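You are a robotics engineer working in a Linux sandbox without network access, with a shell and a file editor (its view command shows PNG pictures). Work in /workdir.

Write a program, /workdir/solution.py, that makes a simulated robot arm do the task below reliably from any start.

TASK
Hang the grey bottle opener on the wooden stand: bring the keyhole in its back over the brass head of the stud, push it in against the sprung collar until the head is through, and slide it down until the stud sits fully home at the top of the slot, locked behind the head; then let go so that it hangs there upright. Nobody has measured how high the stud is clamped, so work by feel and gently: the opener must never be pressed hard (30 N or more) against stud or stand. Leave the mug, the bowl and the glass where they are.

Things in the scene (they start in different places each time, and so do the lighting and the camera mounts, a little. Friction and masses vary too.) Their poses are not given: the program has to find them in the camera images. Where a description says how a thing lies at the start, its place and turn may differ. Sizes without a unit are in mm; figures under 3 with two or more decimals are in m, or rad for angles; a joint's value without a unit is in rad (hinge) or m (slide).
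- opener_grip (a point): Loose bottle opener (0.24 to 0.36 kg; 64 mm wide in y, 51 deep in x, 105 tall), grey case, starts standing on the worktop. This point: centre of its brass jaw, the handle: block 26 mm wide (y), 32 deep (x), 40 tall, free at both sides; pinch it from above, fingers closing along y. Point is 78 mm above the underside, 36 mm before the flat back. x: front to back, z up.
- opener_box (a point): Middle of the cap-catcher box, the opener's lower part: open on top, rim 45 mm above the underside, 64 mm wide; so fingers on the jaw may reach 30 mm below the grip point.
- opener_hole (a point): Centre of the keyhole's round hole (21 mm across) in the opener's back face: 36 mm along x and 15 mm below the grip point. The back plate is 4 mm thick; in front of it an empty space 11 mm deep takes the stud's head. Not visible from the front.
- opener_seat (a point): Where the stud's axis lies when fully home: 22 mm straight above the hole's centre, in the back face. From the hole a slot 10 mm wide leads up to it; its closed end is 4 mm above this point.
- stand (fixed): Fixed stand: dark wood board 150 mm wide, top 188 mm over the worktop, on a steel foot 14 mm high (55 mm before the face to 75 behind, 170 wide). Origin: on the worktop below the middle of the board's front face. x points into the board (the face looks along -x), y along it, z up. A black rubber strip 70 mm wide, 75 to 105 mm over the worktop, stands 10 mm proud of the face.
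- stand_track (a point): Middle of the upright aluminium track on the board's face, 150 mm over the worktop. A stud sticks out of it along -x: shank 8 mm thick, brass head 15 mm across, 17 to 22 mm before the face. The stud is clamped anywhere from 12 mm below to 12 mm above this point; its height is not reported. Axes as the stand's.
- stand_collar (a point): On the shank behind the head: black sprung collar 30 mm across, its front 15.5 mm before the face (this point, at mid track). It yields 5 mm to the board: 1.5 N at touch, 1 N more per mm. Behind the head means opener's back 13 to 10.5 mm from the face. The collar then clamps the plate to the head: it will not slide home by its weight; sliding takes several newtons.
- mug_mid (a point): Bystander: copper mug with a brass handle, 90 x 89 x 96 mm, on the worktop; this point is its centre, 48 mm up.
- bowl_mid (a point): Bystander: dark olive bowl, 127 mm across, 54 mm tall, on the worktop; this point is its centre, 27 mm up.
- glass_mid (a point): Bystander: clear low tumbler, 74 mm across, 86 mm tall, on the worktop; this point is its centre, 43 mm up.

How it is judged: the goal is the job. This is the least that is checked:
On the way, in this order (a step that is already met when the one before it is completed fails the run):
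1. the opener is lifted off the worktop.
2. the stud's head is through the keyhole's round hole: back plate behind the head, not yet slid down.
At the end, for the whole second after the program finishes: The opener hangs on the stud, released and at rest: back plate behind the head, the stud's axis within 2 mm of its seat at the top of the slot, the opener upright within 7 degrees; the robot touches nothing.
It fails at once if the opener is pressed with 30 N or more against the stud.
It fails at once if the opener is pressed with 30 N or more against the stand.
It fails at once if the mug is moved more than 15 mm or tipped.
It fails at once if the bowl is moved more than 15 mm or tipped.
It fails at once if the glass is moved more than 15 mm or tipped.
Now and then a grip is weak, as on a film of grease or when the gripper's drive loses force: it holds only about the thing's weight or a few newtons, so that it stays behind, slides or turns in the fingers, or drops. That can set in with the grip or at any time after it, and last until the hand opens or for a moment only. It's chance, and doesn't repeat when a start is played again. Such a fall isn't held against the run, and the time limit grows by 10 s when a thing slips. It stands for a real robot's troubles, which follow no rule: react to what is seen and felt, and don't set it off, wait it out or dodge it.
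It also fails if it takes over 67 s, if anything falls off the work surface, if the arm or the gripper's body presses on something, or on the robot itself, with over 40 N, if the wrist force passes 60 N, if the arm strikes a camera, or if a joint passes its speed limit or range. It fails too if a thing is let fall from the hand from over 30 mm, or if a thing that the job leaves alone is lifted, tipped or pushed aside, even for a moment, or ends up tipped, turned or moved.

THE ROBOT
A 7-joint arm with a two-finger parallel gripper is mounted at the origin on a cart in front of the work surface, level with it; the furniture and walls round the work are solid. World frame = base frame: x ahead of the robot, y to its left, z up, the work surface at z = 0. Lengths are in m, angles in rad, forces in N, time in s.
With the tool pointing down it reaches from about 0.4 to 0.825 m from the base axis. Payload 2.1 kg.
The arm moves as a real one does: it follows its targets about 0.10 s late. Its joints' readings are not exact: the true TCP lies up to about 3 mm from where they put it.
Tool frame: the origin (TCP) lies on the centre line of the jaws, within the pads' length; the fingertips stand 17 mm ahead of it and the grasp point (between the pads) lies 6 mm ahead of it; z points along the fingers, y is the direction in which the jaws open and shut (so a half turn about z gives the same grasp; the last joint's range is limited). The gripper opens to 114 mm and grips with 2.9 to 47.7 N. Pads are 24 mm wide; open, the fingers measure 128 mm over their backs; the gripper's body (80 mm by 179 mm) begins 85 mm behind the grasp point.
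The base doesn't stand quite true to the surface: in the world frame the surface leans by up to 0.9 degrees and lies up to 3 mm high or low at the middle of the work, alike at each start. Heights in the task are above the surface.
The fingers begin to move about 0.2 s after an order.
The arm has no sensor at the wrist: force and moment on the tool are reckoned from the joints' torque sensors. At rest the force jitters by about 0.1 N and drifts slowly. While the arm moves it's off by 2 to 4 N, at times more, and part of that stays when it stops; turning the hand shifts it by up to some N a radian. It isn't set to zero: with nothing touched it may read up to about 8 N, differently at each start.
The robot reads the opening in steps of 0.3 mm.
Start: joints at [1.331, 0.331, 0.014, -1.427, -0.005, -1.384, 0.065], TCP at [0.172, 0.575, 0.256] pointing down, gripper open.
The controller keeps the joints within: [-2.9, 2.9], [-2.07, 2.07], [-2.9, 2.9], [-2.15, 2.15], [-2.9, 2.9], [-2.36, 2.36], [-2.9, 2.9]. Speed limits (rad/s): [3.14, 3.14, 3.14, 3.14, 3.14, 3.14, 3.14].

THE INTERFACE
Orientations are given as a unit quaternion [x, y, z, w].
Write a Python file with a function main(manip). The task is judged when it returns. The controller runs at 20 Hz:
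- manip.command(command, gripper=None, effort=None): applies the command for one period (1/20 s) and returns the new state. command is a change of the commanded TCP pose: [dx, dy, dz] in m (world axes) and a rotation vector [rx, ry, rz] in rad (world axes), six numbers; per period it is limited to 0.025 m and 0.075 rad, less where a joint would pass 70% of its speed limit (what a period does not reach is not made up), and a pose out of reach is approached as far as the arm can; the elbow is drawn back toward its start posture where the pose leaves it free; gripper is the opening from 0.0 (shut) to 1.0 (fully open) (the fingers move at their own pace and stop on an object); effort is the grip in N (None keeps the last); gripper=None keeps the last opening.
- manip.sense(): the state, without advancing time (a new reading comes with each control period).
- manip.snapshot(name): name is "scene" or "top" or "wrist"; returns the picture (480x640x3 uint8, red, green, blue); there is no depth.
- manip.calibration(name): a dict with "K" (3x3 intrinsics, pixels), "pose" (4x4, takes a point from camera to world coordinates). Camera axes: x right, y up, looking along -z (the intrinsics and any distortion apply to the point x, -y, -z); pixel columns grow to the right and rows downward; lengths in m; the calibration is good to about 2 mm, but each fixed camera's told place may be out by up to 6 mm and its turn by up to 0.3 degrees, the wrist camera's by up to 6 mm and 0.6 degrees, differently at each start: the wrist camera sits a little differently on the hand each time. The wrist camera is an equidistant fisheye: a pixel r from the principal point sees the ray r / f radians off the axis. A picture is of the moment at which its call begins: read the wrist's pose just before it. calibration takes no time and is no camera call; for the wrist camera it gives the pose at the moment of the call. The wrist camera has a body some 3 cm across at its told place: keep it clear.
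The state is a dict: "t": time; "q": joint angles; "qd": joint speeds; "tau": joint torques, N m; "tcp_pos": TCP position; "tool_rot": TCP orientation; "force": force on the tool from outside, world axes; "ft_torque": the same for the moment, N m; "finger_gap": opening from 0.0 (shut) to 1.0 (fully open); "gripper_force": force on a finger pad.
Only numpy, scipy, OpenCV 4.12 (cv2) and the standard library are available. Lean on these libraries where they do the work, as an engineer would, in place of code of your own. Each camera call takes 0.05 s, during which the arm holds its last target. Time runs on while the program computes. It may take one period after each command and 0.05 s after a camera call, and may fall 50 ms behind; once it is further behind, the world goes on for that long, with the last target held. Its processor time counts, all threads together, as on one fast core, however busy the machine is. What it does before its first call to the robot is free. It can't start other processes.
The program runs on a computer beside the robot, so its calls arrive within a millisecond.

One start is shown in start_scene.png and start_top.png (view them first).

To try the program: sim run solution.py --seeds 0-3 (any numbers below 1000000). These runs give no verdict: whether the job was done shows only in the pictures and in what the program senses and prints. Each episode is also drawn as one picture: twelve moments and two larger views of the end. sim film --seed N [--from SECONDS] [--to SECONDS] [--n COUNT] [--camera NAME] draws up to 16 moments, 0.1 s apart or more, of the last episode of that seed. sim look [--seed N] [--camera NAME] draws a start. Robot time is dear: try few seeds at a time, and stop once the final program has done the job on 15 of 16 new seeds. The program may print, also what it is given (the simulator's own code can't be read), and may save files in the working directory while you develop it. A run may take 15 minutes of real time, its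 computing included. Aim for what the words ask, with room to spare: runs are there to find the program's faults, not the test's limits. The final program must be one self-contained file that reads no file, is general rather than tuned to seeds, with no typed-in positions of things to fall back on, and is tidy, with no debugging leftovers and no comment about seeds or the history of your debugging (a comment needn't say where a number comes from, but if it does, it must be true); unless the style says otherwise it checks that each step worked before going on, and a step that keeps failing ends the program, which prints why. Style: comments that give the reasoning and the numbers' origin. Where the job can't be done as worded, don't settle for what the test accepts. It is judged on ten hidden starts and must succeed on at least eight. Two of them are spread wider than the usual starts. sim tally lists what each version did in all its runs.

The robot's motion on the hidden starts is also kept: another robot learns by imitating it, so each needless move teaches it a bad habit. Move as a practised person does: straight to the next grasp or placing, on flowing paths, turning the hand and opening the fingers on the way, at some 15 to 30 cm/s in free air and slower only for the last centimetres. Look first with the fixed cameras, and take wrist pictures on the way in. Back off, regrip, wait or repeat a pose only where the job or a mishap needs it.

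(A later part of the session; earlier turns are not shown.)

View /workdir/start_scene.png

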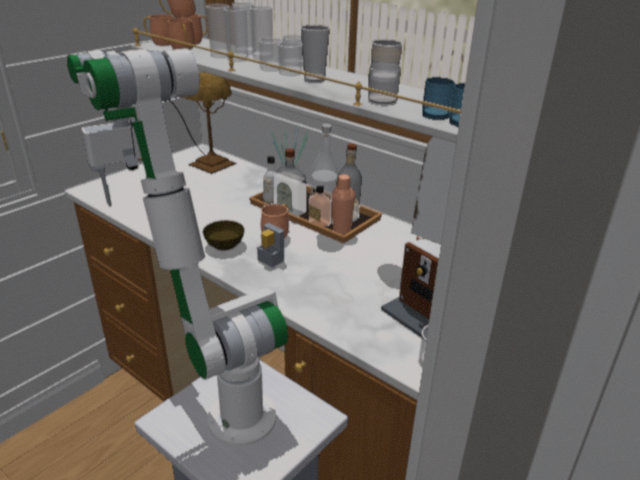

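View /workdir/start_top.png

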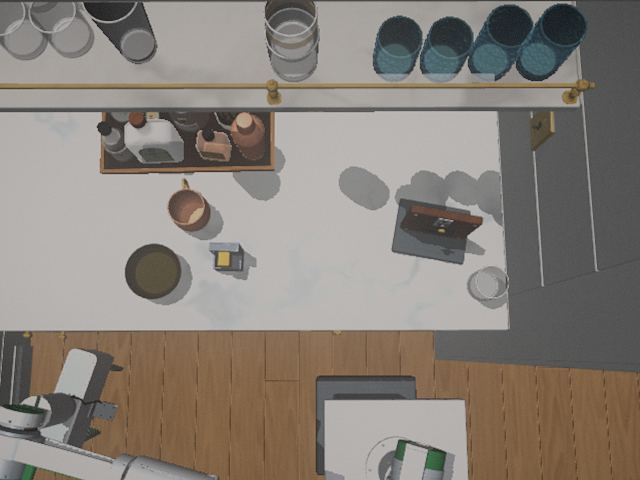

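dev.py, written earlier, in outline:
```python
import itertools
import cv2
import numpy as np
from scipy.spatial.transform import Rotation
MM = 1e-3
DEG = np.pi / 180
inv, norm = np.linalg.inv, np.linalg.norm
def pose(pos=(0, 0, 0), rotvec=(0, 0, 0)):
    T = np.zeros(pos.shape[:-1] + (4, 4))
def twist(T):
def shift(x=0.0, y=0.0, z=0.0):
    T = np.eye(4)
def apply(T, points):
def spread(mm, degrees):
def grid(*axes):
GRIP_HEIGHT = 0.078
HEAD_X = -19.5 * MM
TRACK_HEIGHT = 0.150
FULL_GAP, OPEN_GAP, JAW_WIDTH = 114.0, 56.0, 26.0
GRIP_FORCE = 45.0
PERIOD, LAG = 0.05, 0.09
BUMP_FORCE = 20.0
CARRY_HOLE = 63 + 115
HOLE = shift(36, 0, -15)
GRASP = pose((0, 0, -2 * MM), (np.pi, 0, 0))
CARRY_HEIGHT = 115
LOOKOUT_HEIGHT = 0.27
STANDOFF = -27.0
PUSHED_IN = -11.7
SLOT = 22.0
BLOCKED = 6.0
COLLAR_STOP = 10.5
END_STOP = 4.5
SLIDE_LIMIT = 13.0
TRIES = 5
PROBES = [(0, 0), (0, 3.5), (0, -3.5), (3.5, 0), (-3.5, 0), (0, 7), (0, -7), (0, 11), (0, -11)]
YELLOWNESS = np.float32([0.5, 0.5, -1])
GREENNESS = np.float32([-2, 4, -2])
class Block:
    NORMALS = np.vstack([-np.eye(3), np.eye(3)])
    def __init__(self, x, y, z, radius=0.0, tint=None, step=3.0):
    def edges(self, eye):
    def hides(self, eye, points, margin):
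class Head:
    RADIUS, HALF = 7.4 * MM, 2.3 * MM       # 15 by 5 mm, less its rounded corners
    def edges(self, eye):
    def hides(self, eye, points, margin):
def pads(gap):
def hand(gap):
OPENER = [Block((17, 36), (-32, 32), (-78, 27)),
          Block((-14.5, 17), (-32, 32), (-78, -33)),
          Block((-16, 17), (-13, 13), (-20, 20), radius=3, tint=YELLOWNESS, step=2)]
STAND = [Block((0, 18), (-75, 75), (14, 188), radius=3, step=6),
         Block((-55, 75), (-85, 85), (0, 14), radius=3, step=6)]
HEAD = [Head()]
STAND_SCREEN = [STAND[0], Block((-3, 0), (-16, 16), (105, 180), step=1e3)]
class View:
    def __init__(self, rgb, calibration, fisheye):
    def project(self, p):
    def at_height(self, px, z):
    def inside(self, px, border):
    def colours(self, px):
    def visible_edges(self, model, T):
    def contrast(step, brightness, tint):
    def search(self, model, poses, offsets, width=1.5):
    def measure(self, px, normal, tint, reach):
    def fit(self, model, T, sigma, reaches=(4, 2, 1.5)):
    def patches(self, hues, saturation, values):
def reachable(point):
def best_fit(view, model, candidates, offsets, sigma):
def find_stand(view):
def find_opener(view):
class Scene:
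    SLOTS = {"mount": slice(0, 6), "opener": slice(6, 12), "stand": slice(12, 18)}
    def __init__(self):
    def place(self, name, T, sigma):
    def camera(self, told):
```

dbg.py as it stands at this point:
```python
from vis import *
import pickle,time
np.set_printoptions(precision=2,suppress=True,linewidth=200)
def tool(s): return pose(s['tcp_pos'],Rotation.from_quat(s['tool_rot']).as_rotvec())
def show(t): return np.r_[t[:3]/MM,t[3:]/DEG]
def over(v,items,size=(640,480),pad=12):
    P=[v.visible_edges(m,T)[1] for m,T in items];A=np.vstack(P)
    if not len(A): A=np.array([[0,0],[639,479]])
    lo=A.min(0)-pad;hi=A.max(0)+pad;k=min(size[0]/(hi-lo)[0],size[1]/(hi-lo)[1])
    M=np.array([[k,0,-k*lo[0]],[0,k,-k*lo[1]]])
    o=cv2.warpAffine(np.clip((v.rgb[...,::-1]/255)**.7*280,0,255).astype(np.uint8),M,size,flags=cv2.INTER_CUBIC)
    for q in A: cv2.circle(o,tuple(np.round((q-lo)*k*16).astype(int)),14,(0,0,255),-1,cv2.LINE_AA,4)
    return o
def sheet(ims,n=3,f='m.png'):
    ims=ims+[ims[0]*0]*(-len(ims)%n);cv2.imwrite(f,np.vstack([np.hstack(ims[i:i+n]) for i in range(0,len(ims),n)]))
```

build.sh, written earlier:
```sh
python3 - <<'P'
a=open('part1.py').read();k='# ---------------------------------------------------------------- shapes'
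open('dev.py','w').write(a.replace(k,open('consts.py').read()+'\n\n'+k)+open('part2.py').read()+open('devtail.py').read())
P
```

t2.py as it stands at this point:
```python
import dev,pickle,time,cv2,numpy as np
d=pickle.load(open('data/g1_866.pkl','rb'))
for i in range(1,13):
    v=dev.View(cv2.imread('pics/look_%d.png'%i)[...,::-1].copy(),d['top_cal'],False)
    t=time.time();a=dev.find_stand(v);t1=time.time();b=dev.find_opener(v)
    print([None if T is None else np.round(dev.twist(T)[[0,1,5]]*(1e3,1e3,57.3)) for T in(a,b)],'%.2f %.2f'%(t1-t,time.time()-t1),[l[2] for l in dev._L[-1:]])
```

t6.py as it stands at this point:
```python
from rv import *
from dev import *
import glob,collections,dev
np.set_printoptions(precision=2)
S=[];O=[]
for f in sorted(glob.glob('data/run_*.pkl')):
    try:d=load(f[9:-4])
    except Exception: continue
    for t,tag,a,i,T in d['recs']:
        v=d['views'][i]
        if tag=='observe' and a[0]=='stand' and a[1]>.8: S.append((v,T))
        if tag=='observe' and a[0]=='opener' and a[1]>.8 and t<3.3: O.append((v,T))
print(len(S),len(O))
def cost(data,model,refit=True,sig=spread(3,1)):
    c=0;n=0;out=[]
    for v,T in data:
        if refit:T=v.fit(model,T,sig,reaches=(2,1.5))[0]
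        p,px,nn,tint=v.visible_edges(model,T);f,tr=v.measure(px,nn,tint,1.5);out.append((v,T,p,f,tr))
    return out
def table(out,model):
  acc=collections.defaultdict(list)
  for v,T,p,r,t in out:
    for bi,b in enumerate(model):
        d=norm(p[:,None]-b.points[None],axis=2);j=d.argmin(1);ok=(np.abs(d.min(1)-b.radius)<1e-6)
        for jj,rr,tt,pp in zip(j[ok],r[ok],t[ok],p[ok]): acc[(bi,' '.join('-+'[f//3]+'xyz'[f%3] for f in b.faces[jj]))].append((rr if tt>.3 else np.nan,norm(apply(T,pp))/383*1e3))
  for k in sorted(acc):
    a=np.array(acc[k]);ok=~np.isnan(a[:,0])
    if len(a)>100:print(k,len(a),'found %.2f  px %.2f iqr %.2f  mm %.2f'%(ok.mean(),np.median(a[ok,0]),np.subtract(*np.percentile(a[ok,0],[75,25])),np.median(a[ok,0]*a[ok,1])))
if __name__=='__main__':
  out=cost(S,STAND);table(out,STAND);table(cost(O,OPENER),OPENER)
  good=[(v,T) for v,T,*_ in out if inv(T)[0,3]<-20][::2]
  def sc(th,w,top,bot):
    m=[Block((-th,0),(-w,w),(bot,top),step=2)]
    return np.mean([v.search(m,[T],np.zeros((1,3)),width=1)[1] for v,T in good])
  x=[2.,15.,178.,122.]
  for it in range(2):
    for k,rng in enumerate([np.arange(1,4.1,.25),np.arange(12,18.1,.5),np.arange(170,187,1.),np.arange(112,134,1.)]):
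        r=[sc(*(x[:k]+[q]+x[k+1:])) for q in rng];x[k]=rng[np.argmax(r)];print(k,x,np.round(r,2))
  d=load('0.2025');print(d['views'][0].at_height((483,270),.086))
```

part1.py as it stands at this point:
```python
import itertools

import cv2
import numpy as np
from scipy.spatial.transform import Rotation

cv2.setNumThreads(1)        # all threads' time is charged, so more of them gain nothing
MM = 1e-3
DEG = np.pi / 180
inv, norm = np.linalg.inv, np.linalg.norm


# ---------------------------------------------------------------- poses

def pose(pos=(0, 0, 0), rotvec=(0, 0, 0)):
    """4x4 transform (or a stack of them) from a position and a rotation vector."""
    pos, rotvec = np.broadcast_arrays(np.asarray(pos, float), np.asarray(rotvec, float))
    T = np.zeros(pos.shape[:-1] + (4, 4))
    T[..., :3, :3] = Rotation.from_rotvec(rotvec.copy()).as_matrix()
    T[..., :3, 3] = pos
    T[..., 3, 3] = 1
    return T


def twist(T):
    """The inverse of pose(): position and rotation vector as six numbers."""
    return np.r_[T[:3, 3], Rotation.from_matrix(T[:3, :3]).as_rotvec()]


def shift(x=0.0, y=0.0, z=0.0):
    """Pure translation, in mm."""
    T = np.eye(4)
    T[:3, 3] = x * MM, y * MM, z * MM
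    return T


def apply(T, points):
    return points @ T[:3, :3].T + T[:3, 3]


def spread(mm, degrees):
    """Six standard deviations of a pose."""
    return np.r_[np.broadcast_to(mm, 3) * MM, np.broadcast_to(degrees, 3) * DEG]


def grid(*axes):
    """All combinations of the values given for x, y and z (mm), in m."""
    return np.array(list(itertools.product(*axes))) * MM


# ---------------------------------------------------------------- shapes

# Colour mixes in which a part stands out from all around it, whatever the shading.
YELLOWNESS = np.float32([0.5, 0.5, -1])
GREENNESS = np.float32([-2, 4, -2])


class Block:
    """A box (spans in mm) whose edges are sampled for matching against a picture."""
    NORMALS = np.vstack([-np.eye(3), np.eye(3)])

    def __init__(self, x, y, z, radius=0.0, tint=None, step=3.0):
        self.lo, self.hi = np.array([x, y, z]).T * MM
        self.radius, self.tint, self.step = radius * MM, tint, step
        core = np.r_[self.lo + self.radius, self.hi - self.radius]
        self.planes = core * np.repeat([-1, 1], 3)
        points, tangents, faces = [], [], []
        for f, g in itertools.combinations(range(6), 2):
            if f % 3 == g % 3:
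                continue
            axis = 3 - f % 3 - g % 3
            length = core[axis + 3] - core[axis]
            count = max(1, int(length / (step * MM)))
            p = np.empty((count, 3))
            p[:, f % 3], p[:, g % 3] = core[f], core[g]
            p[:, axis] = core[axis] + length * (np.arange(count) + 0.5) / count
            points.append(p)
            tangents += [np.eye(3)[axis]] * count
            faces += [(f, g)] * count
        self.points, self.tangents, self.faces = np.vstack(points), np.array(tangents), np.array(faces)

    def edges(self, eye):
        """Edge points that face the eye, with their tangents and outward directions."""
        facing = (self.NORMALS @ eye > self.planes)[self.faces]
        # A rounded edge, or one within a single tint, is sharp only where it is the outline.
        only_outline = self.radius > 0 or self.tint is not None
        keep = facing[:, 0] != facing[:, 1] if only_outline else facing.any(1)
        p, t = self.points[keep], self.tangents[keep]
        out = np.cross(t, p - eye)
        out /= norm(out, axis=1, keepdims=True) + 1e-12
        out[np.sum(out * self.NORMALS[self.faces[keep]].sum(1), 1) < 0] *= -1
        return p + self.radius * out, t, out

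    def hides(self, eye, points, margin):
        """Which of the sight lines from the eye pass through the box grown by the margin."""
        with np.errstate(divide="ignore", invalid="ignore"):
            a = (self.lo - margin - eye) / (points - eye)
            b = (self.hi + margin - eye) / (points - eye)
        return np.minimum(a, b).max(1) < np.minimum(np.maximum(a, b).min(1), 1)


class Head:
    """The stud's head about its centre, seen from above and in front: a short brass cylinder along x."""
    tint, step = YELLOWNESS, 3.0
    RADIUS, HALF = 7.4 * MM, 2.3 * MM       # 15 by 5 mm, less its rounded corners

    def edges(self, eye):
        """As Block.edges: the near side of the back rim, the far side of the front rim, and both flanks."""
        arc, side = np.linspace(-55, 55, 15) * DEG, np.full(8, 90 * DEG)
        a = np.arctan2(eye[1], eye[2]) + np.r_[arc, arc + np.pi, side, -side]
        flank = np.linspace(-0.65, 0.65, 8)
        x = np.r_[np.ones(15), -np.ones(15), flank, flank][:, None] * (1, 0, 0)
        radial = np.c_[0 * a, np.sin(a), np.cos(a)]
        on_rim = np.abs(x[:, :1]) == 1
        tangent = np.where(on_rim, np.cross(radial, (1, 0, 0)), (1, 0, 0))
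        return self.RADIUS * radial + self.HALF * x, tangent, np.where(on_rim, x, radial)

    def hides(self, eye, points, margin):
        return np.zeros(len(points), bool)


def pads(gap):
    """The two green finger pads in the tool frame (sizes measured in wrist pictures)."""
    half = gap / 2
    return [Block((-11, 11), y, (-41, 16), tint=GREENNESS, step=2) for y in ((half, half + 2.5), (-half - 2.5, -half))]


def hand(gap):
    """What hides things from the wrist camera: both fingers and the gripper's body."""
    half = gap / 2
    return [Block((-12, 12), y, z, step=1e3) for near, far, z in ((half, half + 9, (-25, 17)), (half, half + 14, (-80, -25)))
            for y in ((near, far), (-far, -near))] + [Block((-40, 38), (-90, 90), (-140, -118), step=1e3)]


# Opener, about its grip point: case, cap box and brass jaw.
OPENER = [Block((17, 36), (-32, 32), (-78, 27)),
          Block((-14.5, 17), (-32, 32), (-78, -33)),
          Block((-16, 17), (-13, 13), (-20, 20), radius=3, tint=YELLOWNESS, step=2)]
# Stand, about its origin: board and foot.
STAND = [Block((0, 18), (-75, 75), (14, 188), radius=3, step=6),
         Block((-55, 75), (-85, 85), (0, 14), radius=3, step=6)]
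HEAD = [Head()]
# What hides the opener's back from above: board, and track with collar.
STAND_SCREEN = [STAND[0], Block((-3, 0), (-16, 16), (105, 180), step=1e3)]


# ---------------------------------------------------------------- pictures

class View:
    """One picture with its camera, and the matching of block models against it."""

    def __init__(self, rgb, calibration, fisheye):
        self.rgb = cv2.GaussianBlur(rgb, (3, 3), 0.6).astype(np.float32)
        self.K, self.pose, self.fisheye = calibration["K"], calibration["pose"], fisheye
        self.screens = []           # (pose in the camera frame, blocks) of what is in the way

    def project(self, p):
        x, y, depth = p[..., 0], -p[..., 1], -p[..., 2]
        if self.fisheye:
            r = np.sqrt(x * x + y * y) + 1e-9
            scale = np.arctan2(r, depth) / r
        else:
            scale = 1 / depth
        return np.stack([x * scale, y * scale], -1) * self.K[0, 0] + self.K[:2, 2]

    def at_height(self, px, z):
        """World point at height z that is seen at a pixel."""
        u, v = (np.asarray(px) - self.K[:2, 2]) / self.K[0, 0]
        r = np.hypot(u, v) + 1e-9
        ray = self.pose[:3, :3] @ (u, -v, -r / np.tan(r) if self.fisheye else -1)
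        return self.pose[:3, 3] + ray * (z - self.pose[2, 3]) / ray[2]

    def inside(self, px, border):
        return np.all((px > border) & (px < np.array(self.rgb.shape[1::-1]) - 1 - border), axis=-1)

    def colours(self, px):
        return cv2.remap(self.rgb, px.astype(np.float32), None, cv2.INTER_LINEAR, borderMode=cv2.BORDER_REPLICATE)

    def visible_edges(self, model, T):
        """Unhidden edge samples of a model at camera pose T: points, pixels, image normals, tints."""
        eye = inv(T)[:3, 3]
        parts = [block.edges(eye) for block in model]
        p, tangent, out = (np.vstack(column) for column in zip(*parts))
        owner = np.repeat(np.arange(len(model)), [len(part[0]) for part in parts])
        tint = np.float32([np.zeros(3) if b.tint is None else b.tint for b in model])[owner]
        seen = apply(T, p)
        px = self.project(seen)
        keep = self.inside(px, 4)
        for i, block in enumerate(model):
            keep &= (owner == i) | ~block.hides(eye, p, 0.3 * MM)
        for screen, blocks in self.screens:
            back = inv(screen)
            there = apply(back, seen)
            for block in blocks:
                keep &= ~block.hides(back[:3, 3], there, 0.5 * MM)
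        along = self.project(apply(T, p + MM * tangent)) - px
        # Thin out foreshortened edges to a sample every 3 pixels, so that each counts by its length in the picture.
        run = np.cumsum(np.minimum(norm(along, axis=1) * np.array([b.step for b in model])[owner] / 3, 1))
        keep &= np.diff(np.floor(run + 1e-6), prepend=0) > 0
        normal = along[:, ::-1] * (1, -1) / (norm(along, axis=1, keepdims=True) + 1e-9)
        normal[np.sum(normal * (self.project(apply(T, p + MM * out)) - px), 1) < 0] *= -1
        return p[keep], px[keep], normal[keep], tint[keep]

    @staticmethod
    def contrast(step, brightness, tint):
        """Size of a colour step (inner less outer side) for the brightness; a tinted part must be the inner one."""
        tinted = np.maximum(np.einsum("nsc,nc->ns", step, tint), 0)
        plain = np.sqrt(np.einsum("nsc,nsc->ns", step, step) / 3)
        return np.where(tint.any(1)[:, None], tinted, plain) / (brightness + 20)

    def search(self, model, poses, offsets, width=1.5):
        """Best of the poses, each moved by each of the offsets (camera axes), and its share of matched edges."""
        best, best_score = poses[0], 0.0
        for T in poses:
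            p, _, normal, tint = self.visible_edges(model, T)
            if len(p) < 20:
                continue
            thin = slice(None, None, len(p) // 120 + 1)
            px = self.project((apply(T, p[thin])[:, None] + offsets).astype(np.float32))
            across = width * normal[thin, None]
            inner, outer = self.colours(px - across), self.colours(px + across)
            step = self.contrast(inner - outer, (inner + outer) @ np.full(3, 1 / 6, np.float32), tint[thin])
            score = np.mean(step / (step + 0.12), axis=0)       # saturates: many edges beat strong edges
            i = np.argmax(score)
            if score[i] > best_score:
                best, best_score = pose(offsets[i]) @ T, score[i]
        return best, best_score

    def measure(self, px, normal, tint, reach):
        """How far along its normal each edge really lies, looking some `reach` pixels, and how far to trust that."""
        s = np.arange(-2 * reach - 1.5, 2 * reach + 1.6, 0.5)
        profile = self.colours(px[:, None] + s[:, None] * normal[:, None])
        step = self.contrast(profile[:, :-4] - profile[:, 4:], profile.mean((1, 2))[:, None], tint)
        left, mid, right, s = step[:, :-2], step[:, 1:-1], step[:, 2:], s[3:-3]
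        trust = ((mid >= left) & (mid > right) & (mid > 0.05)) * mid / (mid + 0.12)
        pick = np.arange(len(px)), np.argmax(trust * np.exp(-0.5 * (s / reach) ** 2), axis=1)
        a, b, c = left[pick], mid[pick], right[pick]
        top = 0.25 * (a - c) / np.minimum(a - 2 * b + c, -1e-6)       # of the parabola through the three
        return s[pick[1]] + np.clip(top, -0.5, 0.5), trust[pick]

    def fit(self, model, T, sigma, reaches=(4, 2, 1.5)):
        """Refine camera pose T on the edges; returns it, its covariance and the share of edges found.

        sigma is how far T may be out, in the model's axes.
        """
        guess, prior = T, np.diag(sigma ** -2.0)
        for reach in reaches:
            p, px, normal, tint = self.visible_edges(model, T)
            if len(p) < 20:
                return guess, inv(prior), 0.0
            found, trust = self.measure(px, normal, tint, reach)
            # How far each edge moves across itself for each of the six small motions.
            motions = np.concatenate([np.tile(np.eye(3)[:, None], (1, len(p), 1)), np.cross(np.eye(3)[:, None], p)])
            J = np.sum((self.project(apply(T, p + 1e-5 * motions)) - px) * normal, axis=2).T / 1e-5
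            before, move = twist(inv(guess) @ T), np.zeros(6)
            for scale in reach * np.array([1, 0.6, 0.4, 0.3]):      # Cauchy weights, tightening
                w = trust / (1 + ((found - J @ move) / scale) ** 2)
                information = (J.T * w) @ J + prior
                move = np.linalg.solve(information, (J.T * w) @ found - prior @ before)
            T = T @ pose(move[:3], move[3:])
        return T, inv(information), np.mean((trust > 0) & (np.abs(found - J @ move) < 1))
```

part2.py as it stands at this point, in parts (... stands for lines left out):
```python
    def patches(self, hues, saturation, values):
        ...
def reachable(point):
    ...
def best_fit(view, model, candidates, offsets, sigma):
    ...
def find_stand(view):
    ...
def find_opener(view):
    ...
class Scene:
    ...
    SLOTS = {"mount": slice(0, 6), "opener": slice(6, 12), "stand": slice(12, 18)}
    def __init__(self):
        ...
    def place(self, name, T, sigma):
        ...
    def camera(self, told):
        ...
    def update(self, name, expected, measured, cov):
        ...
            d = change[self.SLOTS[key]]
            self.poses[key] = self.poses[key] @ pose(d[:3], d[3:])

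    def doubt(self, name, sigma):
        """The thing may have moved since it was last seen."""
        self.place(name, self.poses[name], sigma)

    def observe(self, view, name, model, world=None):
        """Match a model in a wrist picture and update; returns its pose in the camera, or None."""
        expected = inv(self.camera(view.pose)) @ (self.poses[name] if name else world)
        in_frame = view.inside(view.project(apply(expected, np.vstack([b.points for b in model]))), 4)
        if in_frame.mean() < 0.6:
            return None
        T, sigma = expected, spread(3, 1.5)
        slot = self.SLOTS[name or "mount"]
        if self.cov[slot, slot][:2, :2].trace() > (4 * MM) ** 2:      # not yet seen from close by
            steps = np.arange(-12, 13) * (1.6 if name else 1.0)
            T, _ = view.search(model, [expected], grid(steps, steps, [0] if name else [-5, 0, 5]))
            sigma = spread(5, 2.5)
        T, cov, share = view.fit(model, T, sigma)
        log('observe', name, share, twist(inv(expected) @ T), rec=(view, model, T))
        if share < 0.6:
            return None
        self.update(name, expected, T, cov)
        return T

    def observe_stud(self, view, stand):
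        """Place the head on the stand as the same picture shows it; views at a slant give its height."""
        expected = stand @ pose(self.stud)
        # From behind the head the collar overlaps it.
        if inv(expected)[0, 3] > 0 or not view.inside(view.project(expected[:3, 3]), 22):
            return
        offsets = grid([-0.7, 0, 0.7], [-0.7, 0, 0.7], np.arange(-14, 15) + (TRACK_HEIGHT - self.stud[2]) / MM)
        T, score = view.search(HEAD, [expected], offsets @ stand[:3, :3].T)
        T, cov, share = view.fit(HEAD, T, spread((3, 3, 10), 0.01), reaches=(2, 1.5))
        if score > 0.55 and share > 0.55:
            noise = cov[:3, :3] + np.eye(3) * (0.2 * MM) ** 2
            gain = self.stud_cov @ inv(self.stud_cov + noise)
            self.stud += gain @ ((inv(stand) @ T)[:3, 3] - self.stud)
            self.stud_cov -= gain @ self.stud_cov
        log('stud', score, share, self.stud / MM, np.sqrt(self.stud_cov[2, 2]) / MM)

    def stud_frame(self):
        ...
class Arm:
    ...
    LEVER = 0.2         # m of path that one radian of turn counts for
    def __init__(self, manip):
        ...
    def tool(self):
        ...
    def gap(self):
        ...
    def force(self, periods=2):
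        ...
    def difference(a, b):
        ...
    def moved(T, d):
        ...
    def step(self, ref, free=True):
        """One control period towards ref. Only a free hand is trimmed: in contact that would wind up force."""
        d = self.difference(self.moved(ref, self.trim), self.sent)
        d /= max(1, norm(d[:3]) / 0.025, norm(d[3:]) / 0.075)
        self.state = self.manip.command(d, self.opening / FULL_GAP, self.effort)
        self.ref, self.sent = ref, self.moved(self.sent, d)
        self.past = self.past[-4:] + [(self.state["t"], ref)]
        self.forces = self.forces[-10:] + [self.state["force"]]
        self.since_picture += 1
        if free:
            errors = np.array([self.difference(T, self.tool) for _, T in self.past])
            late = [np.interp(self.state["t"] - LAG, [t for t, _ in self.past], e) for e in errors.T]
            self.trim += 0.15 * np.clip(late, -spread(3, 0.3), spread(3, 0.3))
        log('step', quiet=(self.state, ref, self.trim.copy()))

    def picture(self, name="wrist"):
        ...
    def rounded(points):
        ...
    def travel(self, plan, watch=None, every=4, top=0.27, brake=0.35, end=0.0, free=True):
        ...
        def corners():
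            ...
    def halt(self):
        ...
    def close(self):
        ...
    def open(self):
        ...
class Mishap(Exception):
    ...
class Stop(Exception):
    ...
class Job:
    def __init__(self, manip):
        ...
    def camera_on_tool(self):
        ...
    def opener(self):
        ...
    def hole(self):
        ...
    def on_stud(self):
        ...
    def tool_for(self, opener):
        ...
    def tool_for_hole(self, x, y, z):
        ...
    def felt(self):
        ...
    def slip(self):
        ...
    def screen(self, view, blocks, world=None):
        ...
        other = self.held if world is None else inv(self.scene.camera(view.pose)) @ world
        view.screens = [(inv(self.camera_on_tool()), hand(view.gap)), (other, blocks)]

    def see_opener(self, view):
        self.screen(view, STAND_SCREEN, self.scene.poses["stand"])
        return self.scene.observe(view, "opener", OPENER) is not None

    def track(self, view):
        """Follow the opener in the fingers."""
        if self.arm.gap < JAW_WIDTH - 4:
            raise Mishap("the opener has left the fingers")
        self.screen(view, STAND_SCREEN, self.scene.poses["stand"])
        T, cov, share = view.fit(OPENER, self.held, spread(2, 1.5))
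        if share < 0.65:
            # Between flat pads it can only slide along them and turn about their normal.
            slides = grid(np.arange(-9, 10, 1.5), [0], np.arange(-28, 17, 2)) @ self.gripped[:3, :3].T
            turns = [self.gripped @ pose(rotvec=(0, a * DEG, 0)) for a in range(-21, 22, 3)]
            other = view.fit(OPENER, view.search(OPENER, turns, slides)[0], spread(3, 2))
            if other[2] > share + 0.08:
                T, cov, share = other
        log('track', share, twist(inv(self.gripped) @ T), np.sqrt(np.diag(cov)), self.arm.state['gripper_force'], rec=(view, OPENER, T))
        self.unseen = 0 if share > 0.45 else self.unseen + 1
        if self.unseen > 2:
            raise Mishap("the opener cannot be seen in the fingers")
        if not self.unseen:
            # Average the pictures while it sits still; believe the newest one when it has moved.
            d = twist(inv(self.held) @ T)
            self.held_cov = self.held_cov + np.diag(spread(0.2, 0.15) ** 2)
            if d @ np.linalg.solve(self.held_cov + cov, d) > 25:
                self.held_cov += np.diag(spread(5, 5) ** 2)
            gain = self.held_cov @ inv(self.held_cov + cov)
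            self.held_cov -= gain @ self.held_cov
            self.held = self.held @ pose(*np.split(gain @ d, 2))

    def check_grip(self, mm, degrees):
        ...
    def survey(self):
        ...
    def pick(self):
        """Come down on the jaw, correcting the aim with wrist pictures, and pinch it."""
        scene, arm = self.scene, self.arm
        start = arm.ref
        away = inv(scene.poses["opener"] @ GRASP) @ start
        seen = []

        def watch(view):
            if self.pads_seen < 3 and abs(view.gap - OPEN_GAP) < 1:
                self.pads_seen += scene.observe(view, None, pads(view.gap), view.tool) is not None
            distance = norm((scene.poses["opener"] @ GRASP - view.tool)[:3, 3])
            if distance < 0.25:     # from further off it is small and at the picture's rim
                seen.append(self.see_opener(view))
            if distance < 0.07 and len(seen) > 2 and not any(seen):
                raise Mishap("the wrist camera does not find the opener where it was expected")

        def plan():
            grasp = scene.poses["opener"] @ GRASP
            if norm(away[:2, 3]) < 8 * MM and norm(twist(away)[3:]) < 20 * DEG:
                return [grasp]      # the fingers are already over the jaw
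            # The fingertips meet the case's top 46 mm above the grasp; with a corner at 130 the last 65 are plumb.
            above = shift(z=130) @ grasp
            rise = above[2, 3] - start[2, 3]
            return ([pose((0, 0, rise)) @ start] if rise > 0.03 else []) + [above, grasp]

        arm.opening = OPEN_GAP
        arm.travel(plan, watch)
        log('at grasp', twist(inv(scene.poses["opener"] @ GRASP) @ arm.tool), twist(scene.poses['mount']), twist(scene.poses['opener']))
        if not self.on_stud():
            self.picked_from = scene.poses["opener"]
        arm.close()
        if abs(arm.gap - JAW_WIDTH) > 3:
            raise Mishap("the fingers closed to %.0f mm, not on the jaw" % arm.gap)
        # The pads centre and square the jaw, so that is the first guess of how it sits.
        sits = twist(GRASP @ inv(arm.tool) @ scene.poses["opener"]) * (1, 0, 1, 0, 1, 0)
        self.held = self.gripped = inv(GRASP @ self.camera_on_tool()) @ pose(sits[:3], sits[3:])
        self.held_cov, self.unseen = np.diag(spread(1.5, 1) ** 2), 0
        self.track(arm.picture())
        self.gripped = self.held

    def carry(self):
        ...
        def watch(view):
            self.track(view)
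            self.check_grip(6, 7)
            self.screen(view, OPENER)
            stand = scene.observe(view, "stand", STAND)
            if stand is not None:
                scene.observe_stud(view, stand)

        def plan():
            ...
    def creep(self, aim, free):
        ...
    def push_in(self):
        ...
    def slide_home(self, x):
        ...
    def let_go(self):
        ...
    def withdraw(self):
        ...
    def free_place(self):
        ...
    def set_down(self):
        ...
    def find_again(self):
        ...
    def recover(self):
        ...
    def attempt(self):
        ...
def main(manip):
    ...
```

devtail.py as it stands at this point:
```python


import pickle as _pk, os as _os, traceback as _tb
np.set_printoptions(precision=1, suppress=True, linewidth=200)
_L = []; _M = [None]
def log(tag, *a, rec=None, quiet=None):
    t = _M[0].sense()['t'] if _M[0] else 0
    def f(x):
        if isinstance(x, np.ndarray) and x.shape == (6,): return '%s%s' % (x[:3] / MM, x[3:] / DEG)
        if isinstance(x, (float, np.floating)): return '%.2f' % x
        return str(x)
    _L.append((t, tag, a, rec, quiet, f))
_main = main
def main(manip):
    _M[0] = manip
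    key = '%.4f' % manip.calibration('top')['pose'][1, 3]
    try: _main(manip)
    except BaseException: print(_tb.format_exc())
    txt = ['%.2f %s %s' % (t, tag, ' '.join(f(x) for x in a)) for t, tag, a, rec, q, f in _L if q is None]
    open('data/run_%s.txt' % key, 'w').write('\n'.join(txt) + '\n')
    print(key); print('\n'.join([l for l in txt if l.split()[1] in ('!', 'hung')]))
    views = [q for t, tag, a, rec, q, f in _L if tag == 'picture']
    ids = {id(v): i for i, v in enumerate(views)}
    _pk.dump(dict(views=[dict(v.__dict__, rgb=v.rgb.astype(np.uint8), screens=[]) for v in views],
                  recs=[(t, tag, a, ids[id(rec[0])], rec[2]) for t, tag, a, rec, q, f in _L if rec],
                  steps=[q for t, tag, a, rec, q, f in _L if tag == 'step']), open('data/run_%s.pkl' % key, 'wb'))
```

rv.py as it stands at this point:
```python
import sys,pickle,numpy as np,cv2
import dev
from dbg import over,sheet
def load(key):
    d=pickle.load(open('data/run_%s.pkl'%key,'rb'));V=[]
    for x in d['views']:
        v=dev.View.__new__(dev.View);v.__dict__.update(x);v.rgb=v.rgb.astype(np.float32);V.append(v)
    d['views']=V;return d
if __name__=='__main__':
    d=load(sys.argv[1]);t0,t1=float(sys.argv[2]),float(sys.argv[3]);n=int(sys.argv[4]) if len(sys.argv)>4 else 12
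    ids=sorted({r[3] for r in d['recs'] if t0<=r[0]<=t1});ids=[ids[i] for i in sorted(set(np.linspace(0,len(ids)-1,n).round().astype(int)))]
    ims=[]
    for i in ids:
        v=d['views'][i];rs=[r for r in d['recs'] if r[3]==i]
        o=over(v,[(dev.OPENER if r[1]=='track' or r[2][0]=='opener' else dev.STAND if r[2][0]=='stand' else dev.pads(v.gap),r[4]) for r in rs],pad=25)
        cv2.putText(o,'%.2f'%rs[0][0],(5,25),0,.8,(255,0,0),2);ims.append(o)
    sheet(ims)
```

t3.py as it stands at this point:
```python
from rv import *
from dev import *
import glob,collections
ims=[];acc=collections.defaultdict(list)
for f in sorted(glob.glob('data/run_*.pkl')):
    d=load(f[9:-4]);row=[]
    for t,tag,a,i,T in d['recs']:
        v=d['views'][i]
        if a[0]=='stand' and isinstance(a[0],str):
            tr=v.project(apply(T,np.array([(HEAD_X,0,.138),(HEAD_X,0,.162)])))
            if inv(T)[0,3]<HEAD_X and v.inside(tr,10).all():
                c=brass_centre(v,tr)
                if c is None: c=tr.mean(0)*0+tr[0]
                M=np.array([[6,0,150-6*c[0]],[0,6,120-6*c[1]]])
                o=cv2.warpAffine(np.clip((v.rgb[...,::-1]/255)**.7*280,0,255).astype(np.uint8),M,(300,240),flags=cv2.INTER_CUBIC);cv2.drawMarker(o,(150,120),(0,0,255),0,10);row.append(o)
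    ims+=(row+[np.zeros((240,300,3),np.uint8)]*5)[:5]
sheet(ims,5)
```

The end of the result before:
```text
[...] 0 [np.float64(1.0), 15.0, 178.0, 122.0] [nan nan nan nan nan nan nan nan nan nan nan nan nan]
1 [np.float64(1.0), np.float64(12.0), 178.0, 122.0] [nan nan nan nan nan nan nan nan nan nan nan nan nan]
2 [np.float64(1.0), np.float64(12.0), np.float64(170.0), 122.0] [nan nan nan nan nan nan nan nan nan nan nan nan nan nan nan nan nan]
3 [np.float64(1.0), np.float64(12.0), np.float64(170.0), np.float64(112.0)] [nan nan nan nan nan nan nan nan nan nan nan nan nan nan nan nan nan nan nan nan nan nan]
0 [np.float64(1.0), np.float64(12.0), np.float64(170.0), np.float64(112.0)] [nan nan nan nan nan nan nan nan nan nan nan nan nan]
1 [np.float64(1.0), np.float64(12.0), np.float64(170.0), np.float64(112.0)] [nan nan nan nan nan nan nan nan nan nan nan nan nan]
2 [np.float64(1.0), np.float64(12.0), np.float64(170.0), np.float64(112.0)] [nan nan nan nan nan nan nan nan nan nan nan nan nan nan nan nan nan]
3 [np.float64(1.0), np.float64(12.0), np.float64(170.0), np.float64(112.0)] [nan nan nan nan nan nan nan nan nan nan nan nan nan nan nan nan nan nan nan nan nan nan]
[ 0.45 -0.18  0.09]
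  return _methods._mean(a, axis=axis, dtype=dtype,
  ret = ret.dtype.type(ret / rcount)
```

```bash
cd /workdir; sed -i 's/\[0,3\]<-20/[0,3]<-.02/; s/at_height((483,270),.086))/at_height((466.6,296),.086)*1e3)/; s/;table(out,STAND);table(cost(O,OPENER),OPENER)//' t6.py; python3 t6.py; python3 - <<'E'
import dev,pickle,cv2,numpy as np
d=pickle.load(open('data/g1_866.pkl','rb'))
G=[(487,229),(489,195),(463,173),(480,191),(462,173),(479,221),(474,164),(492,183),(444,201),(492,182),(460,192),(479,184)]
for i,g in enumerate(G):
    v=dev.View(cv2.imread('pics/look_%d.png'%(i+1))[...,::-1].copy(),d['top_cal'],False)
    print(dev.apply(dev.inv(dev.find_stand(v)),v.at_height((g[0],g[1]+60),.086))[:2]*1e3,end=' ')
E
```

```text
82 68
0 [np.float64(1.0), 15.0, 178.0, 122.0] [0.45 0.45 0.44 0.44 0.43 0.44 0.44 0.44 0.45 0.44 0.44 0.43 0.41]
1 [np.float64(1.0), np.float64(16.5), 178.0, 122.0] [0.34 0.34 0.35 0.36 0.39 0.42 0.45 0.48 0.49 0.49 0.48 0.46 0.45]
2 [np.float64(1.0), np.float64(16.5), np.float64(185.0), 122.0] [0.42 0.43 0.44 0.44 0.45 0.46 0.47 0.49 0.49 0.5  0.49 0.5  0.49 0.49 0.51 0.51 0.51]
3 [np.float64(1.0), np.float64(16.5), np.float64(185.0), np.float64(112.0)] [0.57 0.57 0.57 0.57 0.57 0.54 0.54 0.53 0.52 0.52 0.51 0.51 0.51 0.51 0.51 0.51 0.51 0.51 0.51 0.52 0.52 0.52]
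0 [np.float64(1.0), np.float64(16.5), np.float64(185.0), np.float64(112.0)] [0.57 0.56 0.53 0.53 0.53 0.52 0.5  0.48 0.46 0.45 0.43 0.41 0.4 ]
1 [np.float64(1.0), np.float64(16.0), np.float64(185.0), np.float64(112.0)] [0.44 0.44 0.46 0.47 0.5  0.52 0.55 0.57 0.58 0.57 0.55 0.52 0.5 ]
2 [np.float64(1.0), np.float64(16.0), np.float64(185.0), np.float64(112.0)] [0.48 0.49 0.5  0.5  0.52 0.52 0.54 0.55 0.55 0.56 0.55 0.56 0.56 0.55 0.57 0.58 0.57]
3 [np.float64(1.0), np.float64(16.0), np.float64(185.0), np.float64(113.0)] [0.58 0.58 0.58 0.58 0.57 0.57 0.54 0.53 0.52 0.52 0.52 0.52 0.51 0.51 0.51 0.51 0.51 0.51 0.52 0.52 0.52 0.52]
[ 396.3  -138.01   86.  ]
[-141.3 -125.1] [-125.9 -112. ] [ -20.1 -174.2] [ -25.1 -142. ] [ -37.7 -211.9] [ -54.6 -151.4] [  53.4 -144.6] [ -78.1 -174.3] [-124.1 -107.3] [ 116.1 -184. ] [  69.1 -220.8] [  -8.5 -261. ]
```

```bash
cd /workdir; cat > t7.py <<'E'
from dev import *
import pickle
from scipy.optimize import least_squares
from dbg import over,sheet,tool
np.set_printoptions(precision=2)
_,p2=pickle.load(open('data/ex2.pkl','rb'));_,p1=pickle.load(open('data/ex1.pkl','rb'))
S=pose((.543,-.128,0),(0,-.7*DEG,-12.3*DEG));V=[]
for p in (p2[10],p2[11],p1[10],p2[9],p2[12]):
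    v=View(p['im'],p['cal'],True);T=inv(v.pose@pose((-.0015,.0035,-.003)))@S
    T,_=v.search(STAND,[T],grid(range(-8,9),range(-8,9),[0]));T=v.fit(STAND,T,spread(3,1))[0];V.append((v,T))
A=np.array([(547,123),(781,126),(546,136),(782,140)])/3-.33+(140,0);B=(np.array([(608,838),(844,836),(606,853),(844,852)])-(0,600))/3-.33+(120,40)
def f(x):
    P=np.array([(x[3],x[1],x[2]),(x[3],-x[1],x[2]),(-x[0],x[1],x[2]),(-x[0],-x[1],x[2])])*MM
    return np.r_[(V[0][0].project(apply(V[0][1],P))-A).ravel(),(V[1][0].project(apply(V[1][1],P))-B).ravel()]
r=least_squares(f,[2,16,180,0]);print(r.x,r.fun)
m=[Block((-r.x[0],0),(-r.x[1],r.x[1]),(300-r.x[2],r.x[2]),step=2)]
sheet([over(v,[(m,T)]) for v,T in V])
E
python3 t7.py
```

View /workdir/m.png

```text
[  2.13  15.29 181.6   -0.17] [-0.96 -0.39 -0.31 -0.93 -0.44 -0.01 -0.38 -0.95 -0.63  0.75 -0.66  0.58  0.21  0.76 -0.54  0.18]
```

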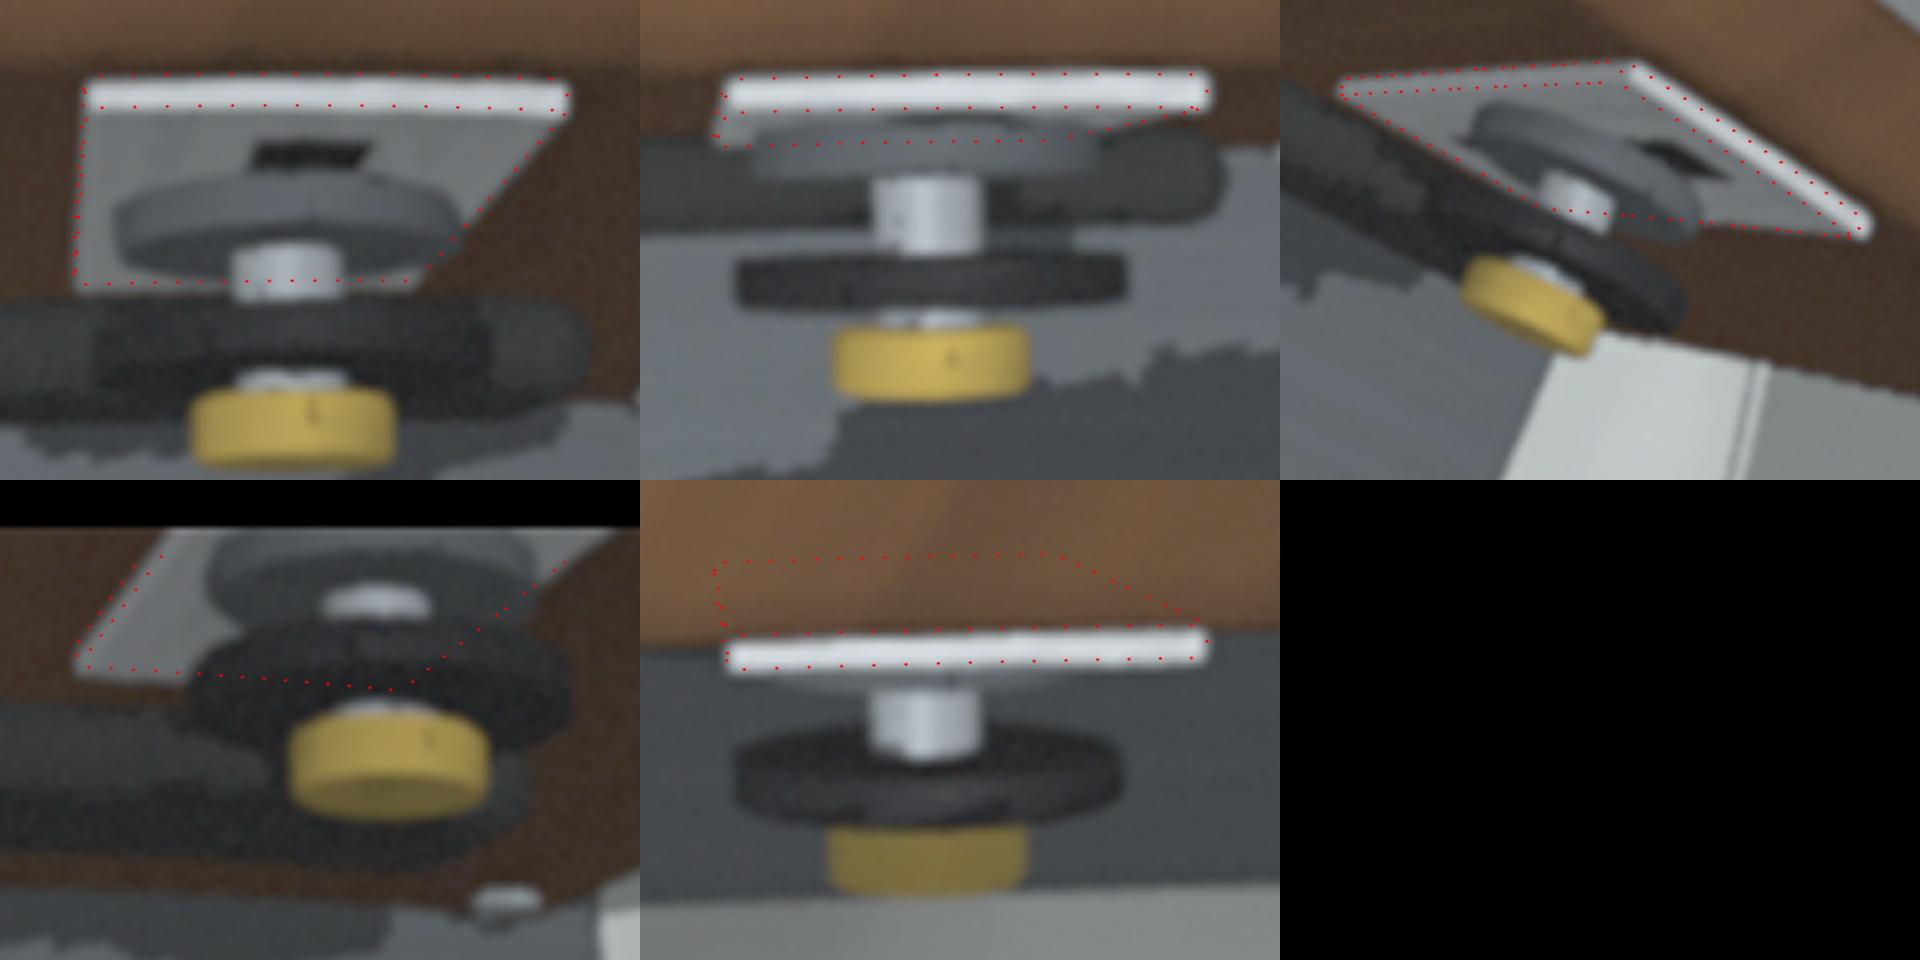

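```bash
cd /workdir; python3 - <<'E'
p=open('part1.py').read()
p=p.replace("GREENNESS = np.float32([-2, 4, -2])","GREENNESS = np.float32([-2, 4, -2])\nPALENESS = np.float32([0, 0.3, 0.5])")
a=p.index("# Stand, about its origin");b=p.index("# ---------------------------------------------------------------- pictures")
p=p[:a]+'''# Stand, about its origin: board (carried on into the foot, which hides that end), track and foot.
STAND = [Block((0, 18), (-75, 75), (4, 188), radius=3),
         Block((-2.3, 0), (-15, 15), (118, 182), tint=PALENESS, step=1.2),
         Block((-55, 75), (-85, 85), (0, 14), radius=3, step=6)]
STAND_SCREEN = STAND[:2]
HEAD = [Head()]


'''+p[b:]
p=p.replace("~block.hides(eye, p, 0.3 * MM)","~block.hides(eye, p)").replace("~block.hides(back[:3, 3], there, 0.5 * MM)","~block.hides(back[:3, 3], there)")
p=p.replace('''    def hides(self, eye, points, margin):
        """Which of the sight lines from the eye pass through the box grown by the margin."""
''','''    def hides(self, eye, points):
        """Which of the sight lines from the eye pass through the box."""
        margin = (-0.3 if self.radius else 0.3) * MM        # a sharp box also swallows the seams on its faces
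''').replace("def hides(self, eye, points, margin):","def hides(self, eye, points):")
p=p.replace("Block((-14.5, 17), (-32","Block((-14, 17), (-32")
open('part1.py','w').write(p)
s=open('part2.py').read()
s=s.replace('''        T, sigma = expected, spread(3, 1.5)
''','''        T, sigma = expected, spread(3, 0.5 if name == "stand" else 1.5)
''').replace('''            sigma = spread(5, 2.5)
        T, cov, share = view.fit(model, T, sigma)''','''            sigma = spread(5, (0.6, 0.6, 2.5) if name == "stand" else 2.5)
        T, cov, share = view.fit(model, T, sigma, reaches=(5, 3, 1.5, 1.5))''')
s=s.replace('''        self.update(name, expected, T, cov)
        return T
''','''        self.update(name, expected, T, cov)
        return T, cov
''').replace("returns its pose in the camera, or None","returns its camera pose and covariance, or None")
s=s.replace("def observe_stud(self, view, stand):","def observe_stud(self, view, stand, stand_cov):")
s=s.replace("            noise = cov[:3, :3] + np.eye(3) * (0.2 * MM) ** 2\n","            lever = np.hstack([np.eye(3), np.cross(np.eye(3), self.stud).T])\n            noise = cov[:3, :3] + lever @ stand_cov @ lever.T + np.eye(3) * (0.2 * MM) ** 2\n")
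s=s.replace("scene.observe_stud(view, stand)","scene.observe_stud(view, *stand)")
s=s.replace('''    def observe(self, view''','''    def level_stand(self):
        """The stand is on the same worktop as the opener, whose lean has been seen from close by."""
        worktop = self.poses["opener"] @ pose((0, 0, -GRIP_HEIGHT))
        flat = twist(inv(worktop) @ self.poses["stand"]) * (1, 1, 0, 0, 0, 1)
        self.place("stand", worktop @ pose(flat[:3], flat[3:]), spread((7, 7, 3), (0.3, 0.3, 3)))

    def observe(self, view''')
s=s.replace('''        if not self.on_stud():
            self.picked_from = scene.poses["opener"]
''','''        if self.picked_from is None:
            scene.level_stand()
            self.picked_from = scene.poses["opener"]
''')
a=s.index("        T, cov, share = view.fit(OPENER, self.held");b=s.index("        log('track'")
s=s[:a]+'''        T, cov, share = self.fit_held(view, self.held)
        if share < 0.5:
            # Between flat pads it can only slide along them and turn about their normal.
            slides = grid(np.arange(-9, 10, 1.5), [0], np.arange(-28, 17, 2)) @ self.gripped[:3, :3].T
            turns = [self.gripped @ pose(rotvec=(0, a * DEG, 0)) for a in range(-12, 25, 4)]
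            guesses = sorted((view.search(OPENER, [T], slides) for T in turns), key=lambda guess: -guess[1])
            T, cov, share = max([(T, cov, share)] + [self.fit_held(view, T) for T, _ in guesses[:3]],
                                key=lambda fit: fit[2])
'''+s[b:]
s=s.replace('''    def track(self, view):''','''    @staticmethod
    def fit_held(view, guess):
        """Fit the held opener. Grey on a dark ground can mislead, so the jaw's front edge must agree too."""
        T, cov, share = view.fit(OPENER, guess, spread((2, 1, 2), (0.7, 2, 0.7)))
        _, px, normal, tint = view.visible_edges(OPENER, T)
        front = tint.any(1) & (normal[:, 1] > 0.8)
        if not front.any():
            return T, cov, 0.0
        found, trust = view.measure(px[front], normal[front], tint[front], 1.5)
        return T, cov, share * min(1, 0.2 + np.mean((np.abs(found) < 1.3) & (trust > 0.3)))

    def track(self, view):''')
s=s.replace("share > 0.45 else self.unseen","share >= 0.5 else self.unseen")
s=s.replace("self.trim += 0.15 * np.clip(late, -spread(3, 0.3), spread(3, 0.3))","# Joint friction causes brief errors of some mm, which the clipping keeps from being learned.\n            self.trim += 0.12 * np.clip(late, -spread(1.5, 0.2), spread(1.5, 0.2))")
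open('part2.py','w').write(s)
t=open('devtail.py').read().replace("rgb=v.rgb.astype(np.uint8)","rgb=cv2.imencode('.png', v.rgb.astype(np.uint8))[1]");open('devtail.py','w').write(t)
t=open('rv.py').read().replace("v.rgb=v.rgb.astype(np.float32)","v.rgb=(cv2.imdecode(v.rgb,1) if v.rgb.ndim<3 else v.rgb).astype(np.float32)");open('rv.py','w').write(t)
E
sh build.sh; cat > t8.py <<'E'
from rv import *
from dev import *
import glob,dev,time,sys
np.set_printoptions(precision=1)
class A: gap=26; state={'gripper_force':0}
E=[]
for f in sorted(glob.glob('data/run_*.pkl')):
    d=load(f[9:-4]);V=d['views'];j=Job.__new__(Job);j.scene=sc=Scene();j.arm=A();j.told_mount=inv(V[1].tool)@V[1].pose;j.held=None;j.unseen=0
    for n,fn in(('stand',find_stand),('opener',find_opener)): sc.place(n,fn(V[0]),spread((7,7,4),(.7,.7,3)))
    dev._L.clear();sh=[];tm=0
    for t,tag,a,i,T in d['recs']:
        v=V[i];t0=time.time()
        if tag=='track':
            if j.held is None: j.held=j.gripped=T;j.held_cov=np.diag(spread(1.5,1)**2);sc.level_stand()
            j.track(v);last=v;sh.append(dev._L[-1][2][0])
            if t>7.5 and '2006' in f: break
        elif a[0] is None: v.screens=[];sc.observe(v,None,pads(v.gap),v.tool)
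        elif a[0]=='opener' and j.held is None and norm((sc.poses['opener']-v.tool)[:3,3])<.25: j.see_opener(v)
        elif a[0]=='stand':
            j.screen(v,OPENER);r=sc.observe(v,'stand',STAND)
            if r: sc.observe_stud(v,*r)
        tm=max(tm,time.time()-t0)
    h=(inv(sc.stud_frame())@sc.camera(last.pose)@j.held@HOLE)[:3,3]/MM+(0,0,22);E.append(h)
    print(f[9:-4],'end',h,'stud',sc.stud/MM,[ '%.1f'%l[2][2][2] for l in dev._L if l[1]=='stud'],'standshare',' '.join('%.2f'%l[2][1] for l in dev._L if l[1]=='observe' and l[2][0]=='stand'),'minshare %.2f'%min(sh),np.array(j.slip()),'%.3f'%tm)
E=np.array([e for e in E if abs(e[2])<6]);print(E.mean(0),E.std(0))
E
python3 t8.py
```

```text
0.1716 end [-12.6  -0.    0.8] stud [-19.6  -0.2 154.2] ['154.5', '154.3', '154.4', '154.2'] standshare 0.82 0.92 0.94 0.85 0.92 0.90 0.98 minshare 0.16 [4.8 2.7] 0.081
0.1762 end [-11.1   0.6   0.2] stud [-19.7  -0.  153. ] ['152.6', '152.8', '152.8', '153.0'] standshare 0.88 0.92 0.88 0.91 0.90 0.98 minshare 0.27 [0.5 0.2] 0.141
0.1840 end [-10.7   0.9   0.4] stud [-19.6  -0.1 149.8] ['149.6', '150.1', '149.9', '149.8'] standshare 0.90 0.89 0.92 0.88 0.89 0.88 0.96 minshare 0.35 [0.2 0.2] 0.075
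0.1844 end [-10.9   0.    0.2] stud [-19.8  -0.1 143.2] ['142.8', '143.1', '143.1', '143.2'] standshare 0.90 0.89 0.92 0.87 0.88 0.81 0.91 minshare 0.89 [1.3 2.8] 0.074
0.1855 end [-11.2  -0.6   0. ] stud [-19.7   0.  159.9] ['160.1', '159.9', '159.9', '159.9'] standshare 0.81 0.83 0.88 0.86 0.81 0.88 minshare 0.71 [1.1 3.6] 0.079
0.1866 end [-12.   -0.    0.6] stud [-19.7  -0.1 155. ] ['154.9', '155.1', '155.0'] standshare 0.96 0.90 0.90 0.92 0.92 0.86 minshare 0.86 [0.2 0.2] 0.022
0.1886 end [-11.6  -0.8  -0.6] stud [-19.9   0.2 141.4] ['143.2', '141.4', '141.4'] standshare 0.86 0.80 0.82 0.69 0.96 minshare 0.62 [0.5 0.3] 0.028
0.1899 end [-10.8   0.2   1.5] stud [-19.5  -0.2 156.4] ['156.5', '156.4'] standshare 0.88 0.89 0.91 0.90 0.84 minshare 0.79 [0.2 0.3] 0.025
0.1903 end [-11.1   0.1   0. ] stud [-19.6  -0.2 148.4] ['148.7', '148.6', '148.4'] standshare 0.93 0.94 0.87 0.90 0.91 1.00 minshare 0.75 [0.3 0.2] 0.091
0.1917 end [-10.9  -1.1  -0.3] stud [-19.7  -0.  158.5] ['158.7', '158.4', '158.4', '158.5'] standshare 0.86 0.86 0.83 0.88 0.91 0.88 minshare 0.56 [2.8 4. ] 0.139
0.1967 end [-11.4  -0.3   0.5] stud [-19.5  -0.2 148.6] ['148.6', '148.6', '148.7', '148.6'] standshare 0.94 0.94 0.91 0.89 0.89 0.97 minshare 0.25 [0.4 0.2] 0.083
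Traceback (most recent call last):
  File "/workdir/t8.py", line 15, in <module>
    j.track(v);last=v;sh.append(dev._L[-1][2][0])
    ~~~~~~~^^^
  File "/workdir/dev.py", line 668, in track
    raise Mishap("the opener cannot be seen in the fingers")
dev.Mishap: the opener cannot be seen in the fingers
```

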